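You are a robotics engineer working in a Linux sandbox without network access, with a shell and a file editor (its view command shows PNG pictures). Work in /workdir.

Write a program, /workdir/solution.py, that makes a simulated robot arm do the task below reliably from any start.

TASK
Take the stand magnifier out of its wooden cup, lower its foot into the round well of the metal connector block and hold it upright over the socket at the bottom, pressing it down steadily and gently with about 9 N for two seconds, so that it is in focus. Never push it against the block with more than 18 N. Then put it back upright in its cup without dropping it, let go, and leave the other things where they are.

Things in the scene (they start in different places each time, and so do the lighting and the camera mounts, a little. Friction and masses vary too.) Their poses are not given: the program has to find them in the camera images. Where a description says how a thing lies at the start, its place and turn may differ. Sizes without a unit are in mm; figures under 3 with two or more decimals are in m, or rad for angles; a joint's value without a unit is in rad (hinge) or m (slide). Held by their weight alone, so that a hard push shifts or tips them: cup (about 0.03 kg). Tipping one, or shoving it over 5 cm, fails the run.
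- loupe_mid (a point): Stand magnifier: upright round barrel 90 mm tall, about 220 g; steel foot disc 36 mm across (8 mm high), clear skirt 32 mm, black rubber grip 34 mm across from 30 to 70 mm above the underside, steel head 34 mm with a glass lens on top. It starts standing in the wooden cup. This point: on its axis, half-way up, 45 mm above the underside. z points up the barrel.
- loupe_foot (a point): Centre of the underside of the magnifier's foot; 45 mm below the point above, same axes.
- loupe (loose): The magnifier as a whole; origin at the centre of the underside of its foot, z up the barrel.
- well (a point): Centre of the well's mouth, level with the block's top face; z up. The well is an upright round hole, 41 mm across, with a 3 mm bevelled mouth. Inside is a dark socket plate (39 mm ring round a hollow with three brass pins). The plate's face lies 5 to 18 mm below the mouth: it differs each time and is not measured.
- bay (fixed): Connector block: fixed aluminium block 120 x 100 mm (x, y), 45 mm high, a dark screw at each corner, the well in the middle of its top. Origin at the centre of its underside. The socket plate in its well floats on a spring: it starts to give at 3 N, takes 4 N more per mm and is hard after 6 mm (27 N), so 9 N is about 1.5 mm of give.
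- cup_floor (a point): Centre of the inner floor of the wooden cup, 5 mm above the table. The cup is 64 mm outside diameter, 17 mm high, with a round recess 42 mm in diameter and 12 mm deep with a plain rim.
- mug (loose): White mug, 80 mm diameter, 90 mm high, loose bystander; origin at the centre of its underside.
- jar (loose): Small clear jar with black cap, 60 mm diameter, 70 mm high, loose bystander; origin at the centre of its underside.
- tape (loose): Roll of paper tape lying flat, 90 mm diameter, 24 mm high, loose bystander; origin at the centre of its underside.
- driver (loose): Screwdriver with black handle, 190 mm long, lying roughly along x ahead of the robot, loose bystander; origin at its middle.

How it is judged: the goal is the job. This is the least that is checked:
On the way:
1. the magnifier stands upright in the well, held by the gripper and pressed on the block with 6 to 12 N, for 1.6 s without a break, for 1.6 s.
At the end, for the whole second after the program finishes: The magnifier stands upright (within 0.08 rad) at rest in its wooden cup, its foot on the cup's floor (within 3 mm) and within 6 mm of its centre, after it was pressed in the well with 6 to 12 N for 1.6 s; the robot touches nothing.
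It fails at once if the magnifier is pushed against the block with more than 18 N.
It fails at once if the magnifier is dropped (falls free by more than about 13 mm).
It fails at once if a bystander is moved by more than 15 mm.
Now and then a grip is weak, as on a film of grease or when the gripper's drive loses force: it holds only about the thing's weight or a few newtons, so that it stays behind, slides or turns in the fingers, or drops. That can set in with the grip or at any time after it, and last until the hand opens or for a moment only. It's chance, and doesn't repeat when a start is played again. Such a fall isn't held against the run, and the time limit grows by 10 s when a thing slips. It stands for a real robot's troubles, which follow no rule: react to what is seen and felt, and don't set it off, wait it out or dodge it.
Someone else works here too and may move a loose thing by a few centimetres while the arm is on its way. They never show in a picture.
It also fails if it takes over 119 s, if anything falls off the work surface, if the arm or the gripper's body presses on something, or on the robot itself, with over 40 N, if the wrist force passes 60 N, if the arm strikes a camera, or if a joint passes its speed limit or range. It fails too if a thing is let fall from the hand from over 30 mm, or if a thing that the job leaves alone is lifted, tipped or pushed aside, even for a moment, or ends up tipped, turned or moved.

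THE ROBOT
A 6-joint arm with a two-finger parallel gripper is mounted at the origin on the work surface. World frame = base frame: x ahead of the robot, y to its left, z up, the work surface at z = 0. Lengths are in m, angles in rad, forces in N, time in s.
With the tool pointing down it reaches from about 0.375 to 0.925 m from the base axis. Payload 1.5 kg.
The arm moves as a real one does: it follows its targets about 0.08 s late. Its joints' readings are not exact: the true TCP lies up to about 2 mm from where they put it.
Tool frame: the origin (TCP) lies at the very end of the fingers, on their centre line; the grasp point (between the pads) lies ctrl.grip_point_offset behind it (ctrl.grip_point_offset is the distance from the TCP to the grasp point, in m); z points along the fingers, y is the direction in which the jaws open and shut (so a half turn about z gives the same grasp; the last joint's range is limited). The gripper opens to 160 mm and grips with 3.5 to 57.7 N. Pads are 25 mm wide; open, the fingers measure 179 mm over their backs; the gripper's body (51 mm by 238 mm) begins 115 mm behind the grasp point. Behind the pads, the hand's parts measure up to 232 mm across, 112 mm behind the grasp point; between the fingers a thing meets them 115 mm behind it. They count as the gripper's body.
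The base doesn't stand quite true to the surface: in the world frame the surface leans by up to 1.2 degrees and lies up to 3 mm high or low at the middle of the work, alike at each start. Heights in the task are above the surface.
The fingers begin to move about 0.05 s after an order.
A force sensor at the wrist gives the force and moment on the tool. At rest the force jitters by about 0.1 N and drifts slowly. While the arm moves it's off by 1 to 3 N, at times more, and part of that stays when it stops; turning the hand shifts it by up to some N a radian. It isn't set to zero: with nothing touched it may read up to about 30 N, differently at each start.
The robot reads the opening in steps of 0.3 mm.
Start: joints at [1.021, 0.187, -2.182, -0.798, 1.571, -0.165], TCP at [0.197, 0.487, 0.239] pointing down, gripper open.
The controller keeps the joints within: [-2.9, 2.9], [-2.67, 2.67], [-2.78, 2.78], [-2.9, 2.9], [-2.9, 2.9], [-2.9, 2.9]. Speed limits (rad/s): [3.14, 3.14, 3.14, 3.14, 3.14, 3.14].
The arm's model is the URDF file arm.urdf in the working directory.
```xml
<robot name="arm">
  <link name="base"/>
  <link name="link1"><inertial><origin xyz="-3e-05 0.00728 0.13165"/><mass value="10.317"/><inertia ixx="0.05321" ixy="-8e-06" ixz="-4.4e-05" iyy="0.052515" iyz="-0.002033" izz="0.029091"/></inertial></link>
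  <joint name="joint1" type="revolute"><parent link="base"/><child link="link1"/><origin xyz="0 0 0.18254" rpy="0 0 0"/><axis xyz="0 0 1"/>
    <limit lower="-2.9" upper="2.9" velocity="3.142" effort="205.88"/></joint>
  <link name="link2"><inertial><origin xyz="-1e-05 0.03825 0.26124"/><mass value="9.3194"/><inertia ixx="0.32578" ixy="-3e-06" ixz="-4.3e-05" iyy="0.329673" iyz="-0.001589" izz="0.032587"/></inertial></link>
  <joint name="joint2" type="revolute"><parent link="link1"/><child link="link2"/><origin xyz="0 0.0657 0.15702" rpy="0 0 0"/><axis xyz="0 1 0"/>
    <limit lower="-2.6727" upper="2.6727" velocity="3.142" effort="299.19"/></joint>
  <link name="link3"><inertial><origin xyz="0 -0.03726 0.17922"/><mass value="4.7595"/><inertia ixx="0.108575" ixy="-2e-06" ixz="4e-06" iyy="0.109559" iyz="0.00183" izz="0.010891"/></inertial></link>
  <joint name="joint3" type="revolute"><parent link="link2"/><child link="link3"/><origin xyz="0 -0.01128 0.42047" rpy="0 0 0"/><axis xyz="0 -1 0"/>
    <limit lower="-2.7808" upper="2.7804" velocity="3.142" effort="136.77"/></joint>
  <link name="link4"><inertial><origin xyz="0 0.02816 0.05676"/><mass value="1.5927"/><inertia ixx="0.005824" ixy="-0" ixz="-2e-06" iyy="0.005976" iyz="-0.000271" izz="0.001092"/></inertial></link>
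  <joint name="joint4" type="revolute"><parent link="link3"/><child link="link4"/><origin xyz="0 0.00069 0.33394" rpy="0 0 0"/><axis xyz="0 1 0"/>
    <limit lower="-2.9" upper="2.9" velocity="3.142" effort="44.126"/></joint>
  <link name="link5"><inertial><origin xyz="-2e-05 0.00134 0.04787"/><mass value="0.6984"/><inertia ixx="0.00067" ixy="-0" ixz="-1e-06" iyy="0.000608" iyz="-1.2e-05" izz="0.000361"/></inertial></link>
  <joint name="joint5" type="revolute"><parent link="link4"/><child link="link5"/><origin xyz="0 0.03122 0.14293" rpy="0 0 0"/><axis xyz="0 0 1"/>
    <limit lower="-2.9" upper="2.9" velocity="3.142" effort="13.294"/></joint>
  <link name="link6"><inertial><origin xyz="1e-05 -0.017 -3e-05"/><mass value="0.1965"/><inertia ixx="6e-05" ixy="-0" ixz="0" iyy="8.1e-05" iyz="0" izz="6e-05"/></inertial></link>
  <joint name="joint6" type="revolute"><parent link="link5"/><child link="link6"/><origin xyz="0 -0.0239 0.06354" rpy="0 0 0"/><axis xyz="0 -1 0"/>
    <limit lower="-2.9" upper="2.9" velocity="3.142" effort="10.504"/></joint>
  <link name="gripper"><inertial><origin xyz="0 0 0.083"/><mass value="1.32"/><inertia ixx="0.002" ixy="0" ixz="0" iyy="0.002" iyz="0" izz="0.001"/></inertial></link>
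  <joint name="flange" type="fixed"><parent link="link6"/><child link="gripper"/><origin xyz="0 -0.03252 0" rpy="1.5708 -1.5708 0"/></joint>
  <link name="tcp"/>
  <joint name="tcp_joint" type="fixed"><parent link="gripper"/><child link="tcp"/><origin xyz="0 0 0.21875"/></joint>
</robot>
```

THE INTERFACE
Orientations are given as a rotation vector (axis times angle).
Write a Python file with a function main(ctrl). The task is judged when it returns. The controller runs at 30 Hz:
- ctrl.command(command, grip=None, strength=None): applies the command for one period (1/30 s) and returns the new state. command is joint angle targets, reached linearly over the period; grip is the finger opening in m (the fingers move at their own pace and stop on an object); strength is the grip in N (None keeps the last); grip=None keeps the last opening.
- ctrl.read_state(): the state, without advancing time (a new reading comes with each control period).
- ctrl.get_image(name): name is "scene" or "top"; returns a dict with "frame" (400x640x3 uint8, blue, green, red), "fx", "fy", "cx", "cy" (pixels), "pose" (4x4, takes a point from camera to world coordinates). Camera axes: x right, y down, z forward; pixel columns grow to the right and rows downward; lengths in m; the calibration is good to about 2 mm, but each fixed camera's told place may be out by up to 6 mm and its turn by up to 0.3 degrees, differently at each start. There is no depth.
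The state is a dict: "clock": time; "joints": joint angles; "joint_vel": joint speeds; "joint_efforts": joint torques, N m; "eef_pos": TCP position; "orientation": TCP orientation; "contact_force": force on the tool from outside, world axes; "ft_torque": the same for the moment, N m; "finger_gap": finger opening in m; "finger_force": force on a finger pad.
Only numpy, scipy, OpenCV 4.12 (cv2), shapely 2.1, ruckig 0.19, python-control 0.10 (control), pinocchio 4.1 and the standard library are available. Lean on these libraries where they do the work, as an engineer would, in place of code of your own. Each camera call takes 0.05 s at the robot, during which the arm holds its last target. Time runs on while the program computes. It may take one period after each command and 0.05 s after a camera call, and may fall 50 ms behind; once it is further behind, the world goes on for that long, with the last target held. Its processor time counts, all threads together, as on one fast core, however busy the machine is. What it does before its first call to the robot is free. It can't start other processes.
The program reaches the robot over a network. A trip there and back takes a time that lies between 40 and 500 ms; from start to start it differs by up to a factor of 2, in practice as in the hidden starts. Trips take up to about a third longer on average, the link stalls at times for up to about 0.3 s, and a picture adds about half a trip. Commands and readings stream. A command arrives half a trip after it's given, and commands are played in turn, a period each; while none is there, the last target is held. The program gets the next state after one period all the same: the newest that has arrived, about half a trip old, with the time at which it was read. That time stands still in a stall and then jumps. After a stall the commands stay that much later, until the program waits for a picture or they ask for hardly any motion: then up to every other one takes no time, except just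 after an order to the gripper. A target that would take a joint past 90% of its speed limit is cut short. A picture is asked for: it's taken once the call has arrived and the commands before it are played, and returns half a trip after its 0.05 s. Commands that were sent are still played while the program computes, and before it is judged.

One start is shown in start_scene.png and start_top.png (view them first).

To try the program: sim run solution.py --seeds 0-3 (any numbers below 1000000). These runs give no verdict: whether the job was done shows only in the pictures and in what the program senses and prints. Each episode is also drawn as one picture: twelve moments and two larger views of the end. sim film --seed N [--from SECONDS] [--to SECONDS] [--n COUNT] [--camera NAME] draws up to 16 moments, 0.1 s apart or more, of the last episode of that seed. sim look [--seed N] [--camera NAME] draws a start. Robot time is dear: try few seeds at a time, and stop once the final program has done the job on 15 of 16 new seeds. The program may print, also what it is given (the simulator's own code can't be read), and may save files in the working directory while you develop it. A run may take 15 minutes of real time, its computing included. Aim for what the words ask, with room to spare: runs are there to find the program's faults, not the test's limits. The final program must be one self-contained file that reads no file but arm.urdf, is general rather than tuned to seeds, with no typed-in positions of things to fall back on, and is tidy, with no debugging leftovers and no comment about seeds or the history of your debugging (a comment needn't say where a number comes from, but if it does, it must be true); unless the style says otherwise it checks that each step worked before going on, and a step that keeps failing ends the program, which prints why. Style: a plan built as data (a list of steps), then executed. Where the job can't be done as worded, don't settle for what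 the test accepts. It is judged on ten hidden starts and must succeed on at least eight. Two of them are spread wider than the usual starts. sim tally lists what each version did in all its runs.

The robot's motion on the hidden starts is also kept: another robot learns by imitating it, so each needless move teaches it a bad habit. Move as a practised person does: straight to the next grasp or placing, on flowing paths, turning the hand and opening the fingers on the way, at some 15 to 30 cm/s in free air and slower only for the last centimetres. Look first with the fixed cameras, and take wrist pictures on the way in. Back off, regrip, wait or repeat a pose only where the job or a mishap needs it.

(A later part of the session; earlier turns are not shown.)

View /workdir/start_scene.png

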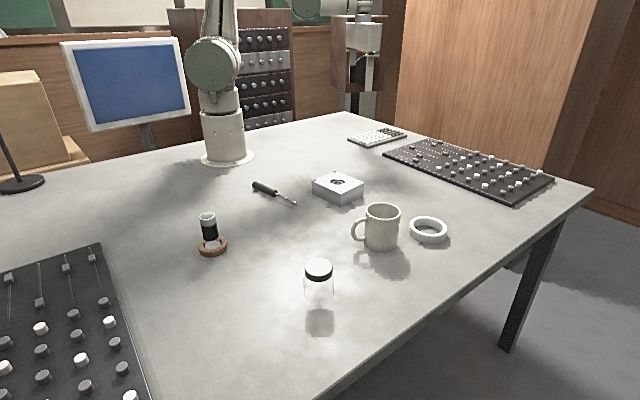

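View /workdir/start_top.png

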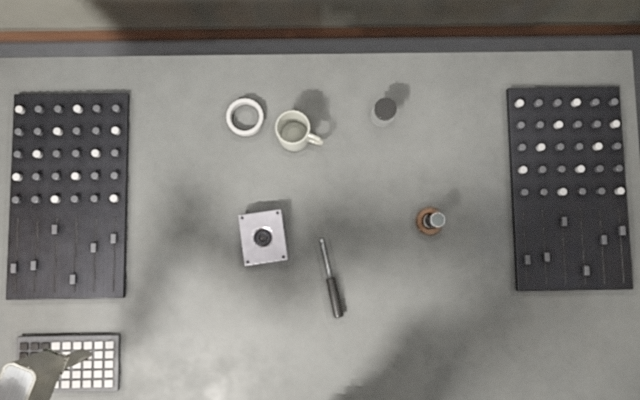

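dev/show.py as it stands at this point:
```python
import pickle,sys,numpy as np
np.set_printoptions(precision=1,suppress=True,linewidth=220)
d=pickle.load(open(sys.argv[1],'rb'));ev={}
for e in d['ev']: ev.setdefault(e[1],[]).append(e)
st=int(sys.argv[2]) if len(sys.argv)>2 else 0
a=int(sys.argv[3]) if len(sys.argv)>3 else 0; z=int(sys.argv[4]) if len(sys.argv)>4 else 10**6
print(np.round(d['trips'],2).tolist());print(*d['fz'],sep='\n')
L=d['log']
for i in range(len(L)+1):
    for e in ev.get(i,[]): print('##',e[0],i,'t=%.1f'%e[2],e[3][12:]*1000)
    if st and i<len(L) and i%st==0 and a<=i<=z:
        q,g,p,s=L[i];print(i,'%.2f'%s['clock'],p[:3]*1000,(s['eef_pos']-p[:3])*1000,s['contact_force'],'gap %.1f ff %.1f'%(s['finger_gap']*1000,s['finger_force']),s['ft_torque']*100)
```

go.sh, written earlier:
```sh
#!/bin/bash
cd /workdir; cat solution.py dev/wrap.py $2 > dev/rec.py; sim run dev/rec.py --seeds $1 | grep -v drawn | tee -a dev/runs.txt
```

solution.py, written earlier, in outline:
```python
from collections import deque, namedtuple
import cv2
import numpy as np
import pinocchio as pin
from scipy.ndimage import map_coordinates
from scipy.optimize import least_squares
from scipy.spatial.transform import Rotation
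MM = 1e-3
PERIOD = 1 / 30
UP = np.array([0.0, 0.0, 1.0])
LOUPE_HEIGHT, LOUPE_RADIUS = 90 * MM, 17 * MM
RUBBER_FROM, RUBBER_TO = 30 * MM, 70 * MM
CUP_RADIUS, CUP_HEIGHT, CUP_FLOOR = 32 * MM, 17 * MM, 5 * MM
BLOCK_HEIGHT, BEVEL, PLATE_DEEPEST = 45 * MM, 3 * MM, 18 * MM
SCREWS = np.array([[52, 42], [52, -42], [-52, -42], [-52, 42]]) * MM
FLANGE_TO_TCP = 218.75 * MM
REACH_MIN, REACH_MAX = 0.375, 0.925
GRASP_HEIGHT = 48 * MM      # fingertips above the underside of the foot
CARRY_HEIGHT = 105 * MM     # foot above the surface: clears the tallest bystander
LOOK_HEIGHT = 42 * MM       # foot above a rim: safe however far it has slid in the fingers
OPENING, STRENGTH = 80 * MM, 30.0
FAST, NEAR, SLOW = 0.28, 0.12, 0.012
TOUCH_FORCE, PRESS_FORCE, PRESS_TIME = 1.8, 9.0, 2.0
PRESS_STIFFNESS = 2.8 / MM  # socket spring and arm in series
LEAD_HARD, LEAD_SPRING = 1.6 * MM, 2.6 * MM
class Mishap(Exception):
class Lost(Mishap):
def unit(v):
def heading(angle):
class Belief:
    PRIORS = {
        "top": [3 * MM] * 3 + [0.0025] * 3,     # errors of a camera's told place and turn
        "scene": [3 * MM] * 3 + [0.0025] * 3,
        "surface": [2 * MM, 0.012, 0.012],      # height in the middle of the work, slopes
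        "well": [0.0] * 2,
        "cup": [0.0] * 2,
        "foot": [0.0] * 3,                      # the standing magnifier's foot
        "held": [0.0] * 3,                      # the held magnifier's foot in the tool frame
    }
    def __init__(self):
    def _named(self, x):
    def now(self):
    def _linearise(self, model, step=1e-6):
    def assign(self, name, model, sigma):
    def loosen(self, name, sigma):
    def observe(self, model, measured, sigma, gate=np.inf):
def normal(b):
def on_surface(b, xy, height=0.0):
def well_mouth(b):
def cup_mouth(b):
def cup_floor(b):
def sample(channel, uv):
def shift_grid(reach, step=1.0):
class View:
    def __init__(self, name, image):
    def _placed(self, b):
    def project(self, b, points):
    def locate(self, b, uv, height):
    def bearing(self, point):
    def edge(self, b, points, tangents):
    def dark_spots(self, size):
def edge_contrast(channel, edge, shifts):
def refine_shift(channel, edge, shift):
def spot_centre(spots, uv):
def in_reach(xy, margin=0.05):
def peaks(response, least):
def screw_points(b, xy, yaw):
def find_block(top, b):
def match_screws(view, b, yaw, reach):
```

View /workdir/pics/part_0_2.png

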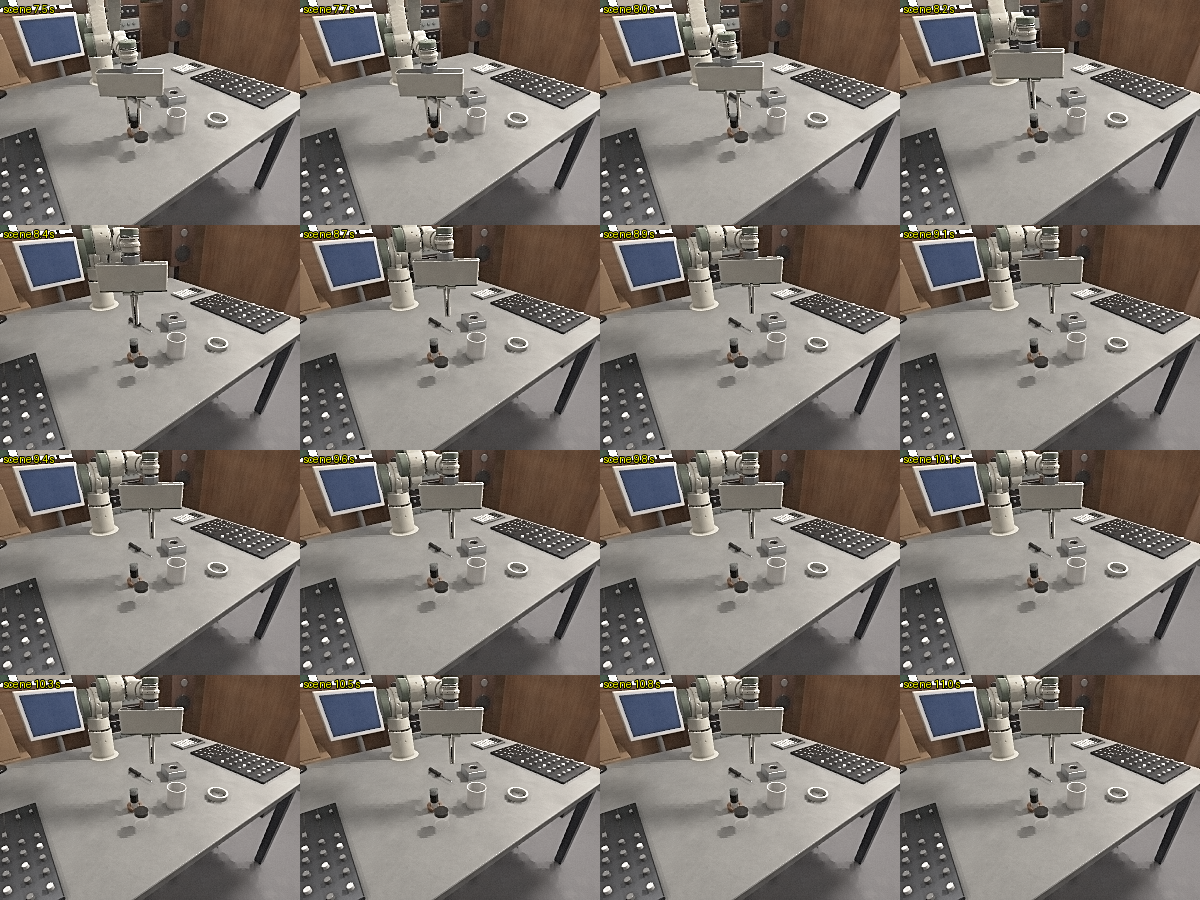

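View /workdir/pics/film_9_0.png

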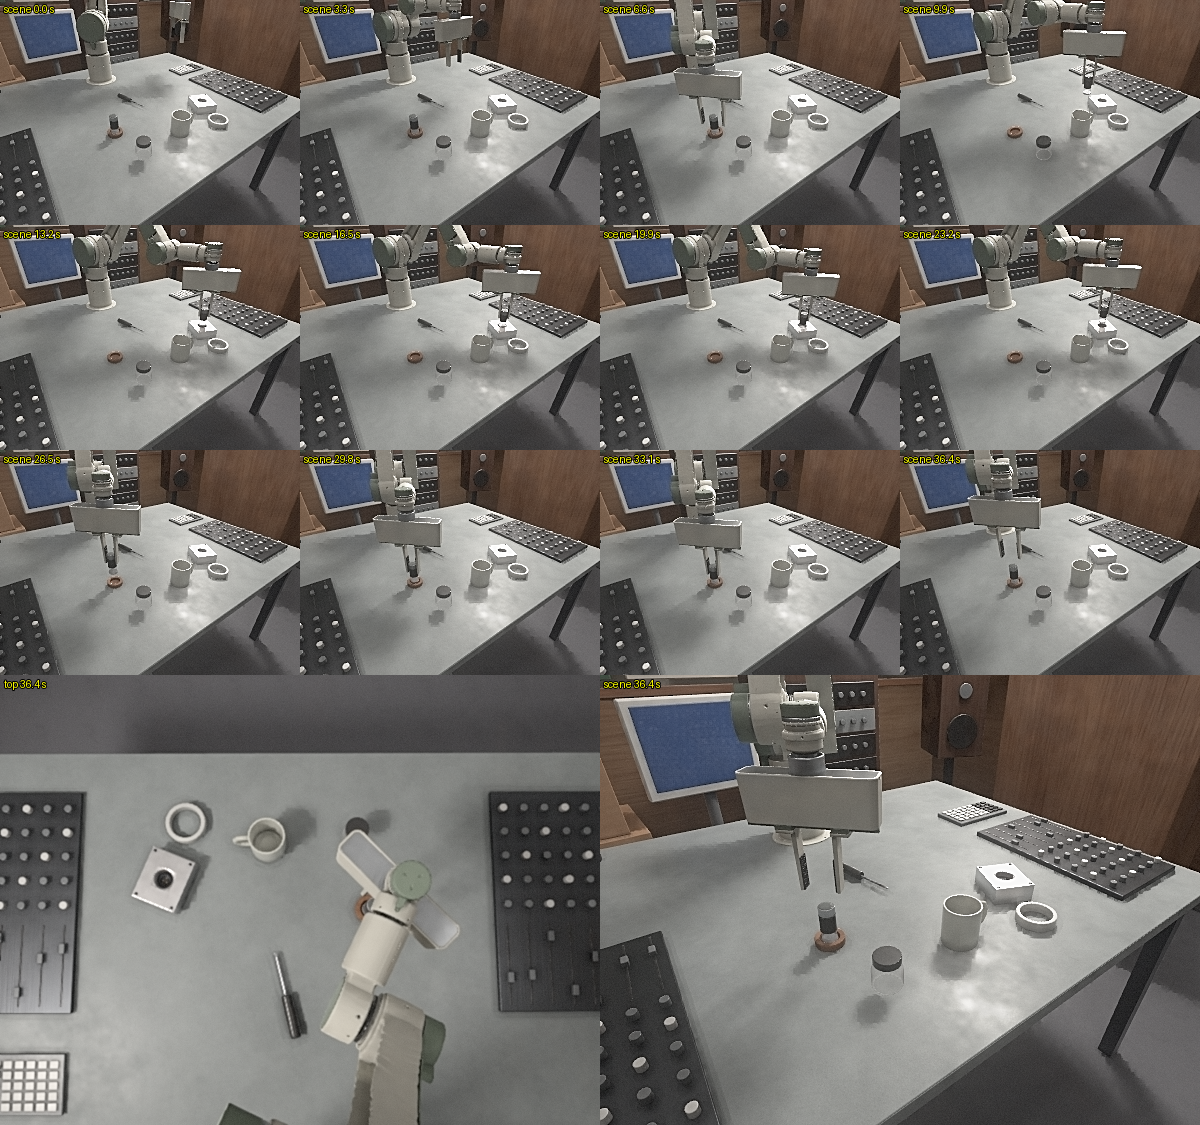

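```bash
cd /workdir; cat > dev/f_drop.py <<'E'

import random as _r
_k=_r.SystemRandom().randint(28,52)
def _FAULT(s,grip,strength):
    e=[e for e in s.ev if e[0]=='carry to the well']
    if e and _k<len(s.log)-e[0][1]<_k+6: return 0.045,strength
    return grip,strength
_m0=_main
def _main(R):
    home=np.r_[R.read_state()['eef_pos'],1.18,0,0]
    _m0(R); a=R.job.arm; a.glide((home,.3)); a.look('top'); a.look('scene'); print(_k)
E
dev/go.sh 4-7 dev/f_drop.py
cat > dev/last.py <<'E'
import pickle,sys,numpy as np,cv2
rows=[]
for f in sys.argv[1:]:
    d=pickle.load(open(f,'rb'))
    t=[i for i in d['ims'] if i[0]=='top'][-1][1]['frame'][80:360,150:500];s=[i for i in d['ims'] if i[0]=='scene'][-1][1]['frame'][100:300,150:480]
    rows.append(np.hstack([cv2.resize(t,(700,560),interpolation=cv2.INTER_CUBIC),cv2.resize(s,(924,560),interpolation=cv2.INTER_CUBIC)]))
cv2.imwrite('pics/z.png',np.vstack(rows))
E
python dev/last.py $(tail -40 dev/runs.txt | grep -o 'data/r_.*pkl' | tail -4)
```

View /workdir/pics/z.png

```text
seed 4: ran (17.32 s, 0.06 s of it while the program computed)
  peaks (forces smoothed over 0.04 s; joint_speed as a share of its limit): {'wrist_N': 5.27, 'joint_speed': 0.22}
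  printed:
    carry to the well: the magnifier slipped out of the hand
    41
    data/r_217314637.pkl
seed 5: ran (17.01 s, 0.06 s of it while the program computed)
  peaks (forces smoothed over 0.04 s; joint_speed as a share of its limit): {'wrist_N': 5.45, 'joint_speed': 0.39}
  printed:
    carry to the well: the magnifier slipped out of the hand
    31
    data/r_217313820.pkl
seed 6: ran (16.53 s, 0.06 s of it while the program computed)
  peaks (forces smoothed over 0.04 s; joint_speed as a share of its limit): {'wrist_N': 3.26, 'joint_speed': 0.21}
  printed:
    carry to the well: the magnifier slipped out of the hand
    42
    data/r_217314082.pkl
seed 7: ran (9.88 s, 0.2 s of it while the program computed)
  peaks (forces smoothed over 0.04 s; joint_speed as a share of its limit): {'wrist_N': 1.48, 'joint_speed': 0.02}
  printed:
    survey: the magnifier is not to be seen in its cup
    survey: the cup's outline is not to be seen
    survey: the magnifier is not to be seen in its cup
    survey: the magnifier is not to be seen in its cup
    survey: the magnifier is not to be seen in its cup
    35
    data/r_217309227.pkl
4 run
```

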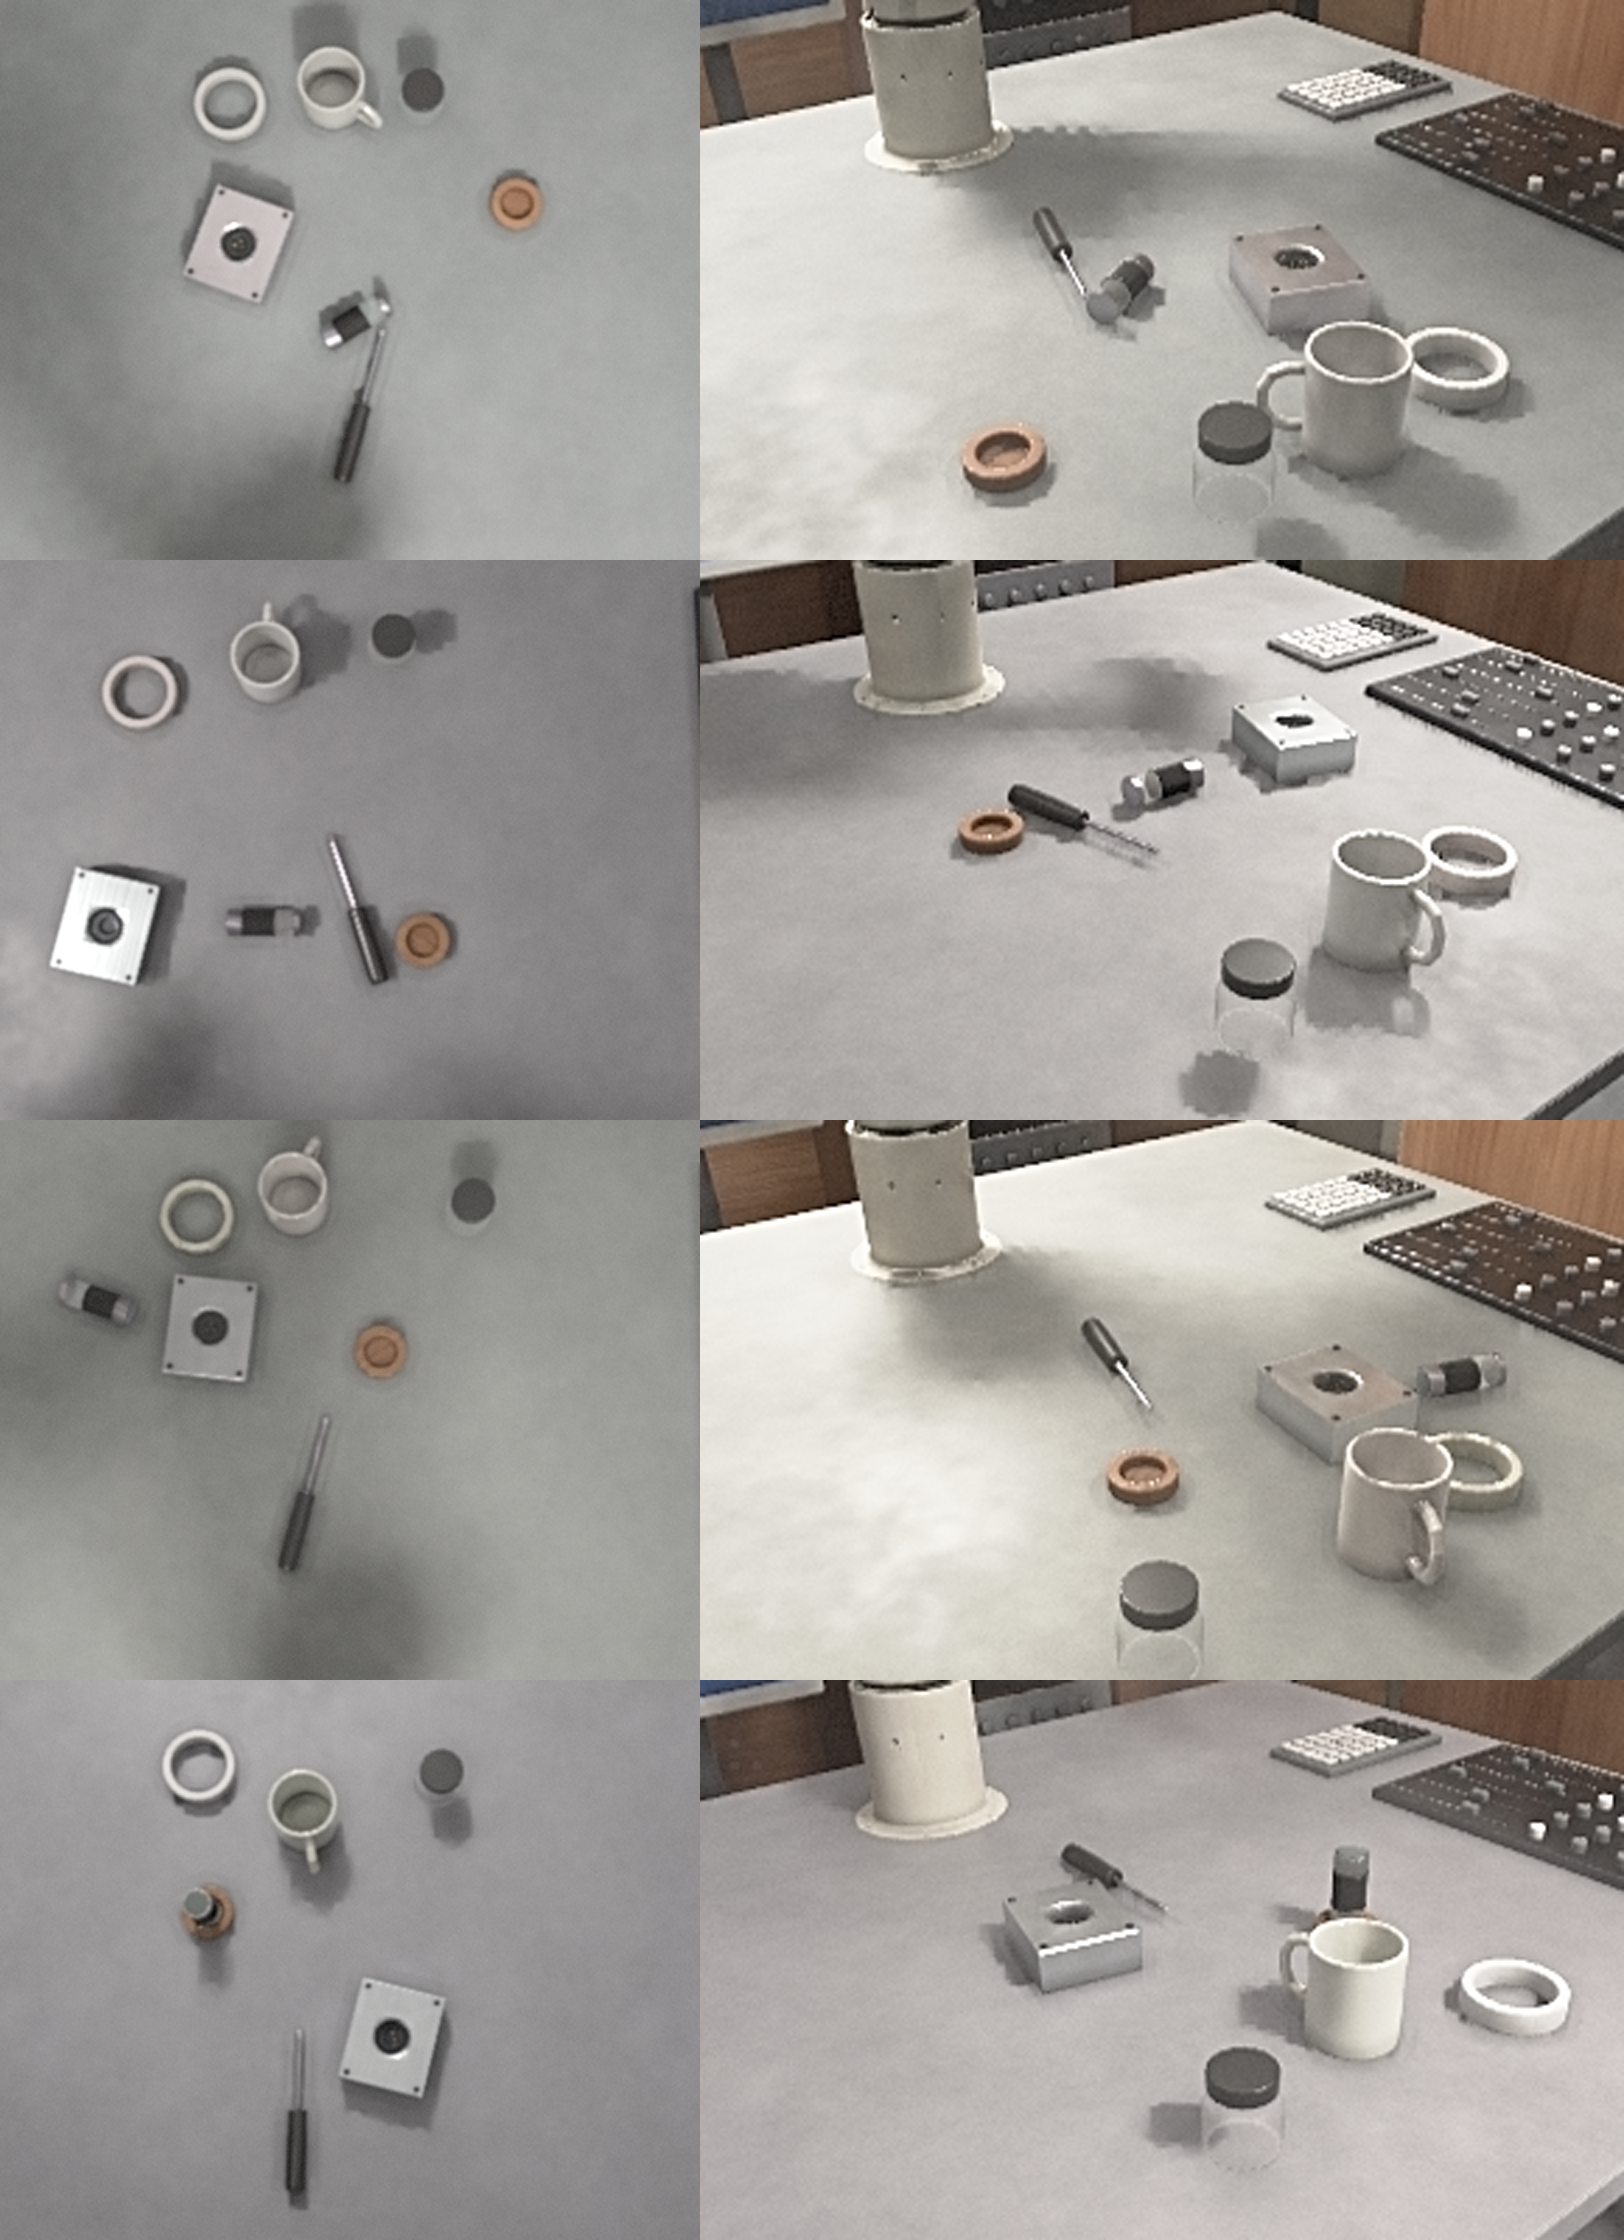

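```bash
cd /workdir; python dev/show.py data/r_217309227.pkl; cat > dev/d7.py <<'E'
import sys,pickle;sys.path.insert(0,'.')
from solution import *
d=pickle.load(open('data/r_217309227.pkl','rb'))
top=View('top',d['ims'][0][1]);b=Belief().now
p=cv2.GaussianBlur(top.orange, (0, 0), 7) - cv2.GaussianBlur(top.orange, (0, 0), 20)
for uv in peaks(p,1)[:6]: print(uv,sample(p,uv[None]),top.locate(b,uv,.017))
cv2.imwrite('pics/z.png',np.vstack([cv2.resize(d['ims'][0][1]['frame'],None,fx=2,fy=2),cv2.resize(cv2.cvtColor(np.clip(top.orange*4+100,0,255).astype(np.uint8),cv2.COLOR_GRAY2BGR),None,fx=2,fy=2)]))
E
python dev/d7.py
```

View /workdir/pics/z.png

```text
[0.29, 0.3, 0.33, 0.28, 0.3, 0.29, 0.33, 0.3, 0.32, 0.29, 0.31, 0.29, 0.3, 0.29]
('survey', 'top', 'cup_mouth', [-10.35, -0.01], True)
('survey', 'top', 'well_mouth', [0.2, 0.0], True)
('survey', 'scene', 'well_mouth', [0.98, -3.27], True)
('survey', 'top', 'cup_mouth', [-9.02, 0.31], True)
('survey', 'top', 'well_mouth', [0.18, -0.0], True)
('survey', 'scene', 'well_mouth', [0.97, -3.27], True)
('survey', 'top', 'cup_mouth', [-10.12, 0.23], True)
('survey', 'top', 'well_mouth', [0.2, -0.0], True)
('survey', 'scene', 'well_mouth', [0.98, -3.28], True)
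('survey', 'top', 'cup_mouth', [-8.54, 0.06], True)
('survey', 'top', 'well_mouth', [0.17, 0.0], True)
('survey', 'scene', 'well_mouth', [0.94, -3.25], True)
## survey 0 t=0.0 [0. 0. 0. 0. 0. 0. 0. 0. 0. 0. 0. 0. 0.]
## survey 0 t=0.8 [  1.4  -4.8  -0.4 446.1 -54.2 551.  826.1 551.1 826.1   6.1   0.    0.    0. ]
## survey 0 t=1.9 [  0.    0.    0.  447.9 -56.6 553.4 798.3   0.    0.    0.    0.    0.    0. ]
## survey 0 t=2.9 [  1.4  -4.8  -0.6 446.1 -54.2 550.4 822.9 550.4 822.9   5.9   0.    0.    0. ]
## survey 0 t=3.9 [  1.4  -4.8  -0.4 446.1 -54.2 550.5 825.5 550.5 825.5   6.    0.    0.    0. ]
## end 44 t=8.4 [  1.4  -4.8  -0.7 446.1 -54.2 551.  821.8 551.  821.8   5.8   0.    0.    0. ]
[  0. 205.] [7.8575716] [0.55338113 0.79833878]
[260. 196.] [7.7378664] [0.59321614 0.15629748]
[ 39. 345.] [3.5824943] [0.22167553 0.66741903]
[302. 140.] [2.5288494] [0.7364656  0.05784731]
[ 25. 399.] [2.0611606] [0.09770918 0.68810352]
```

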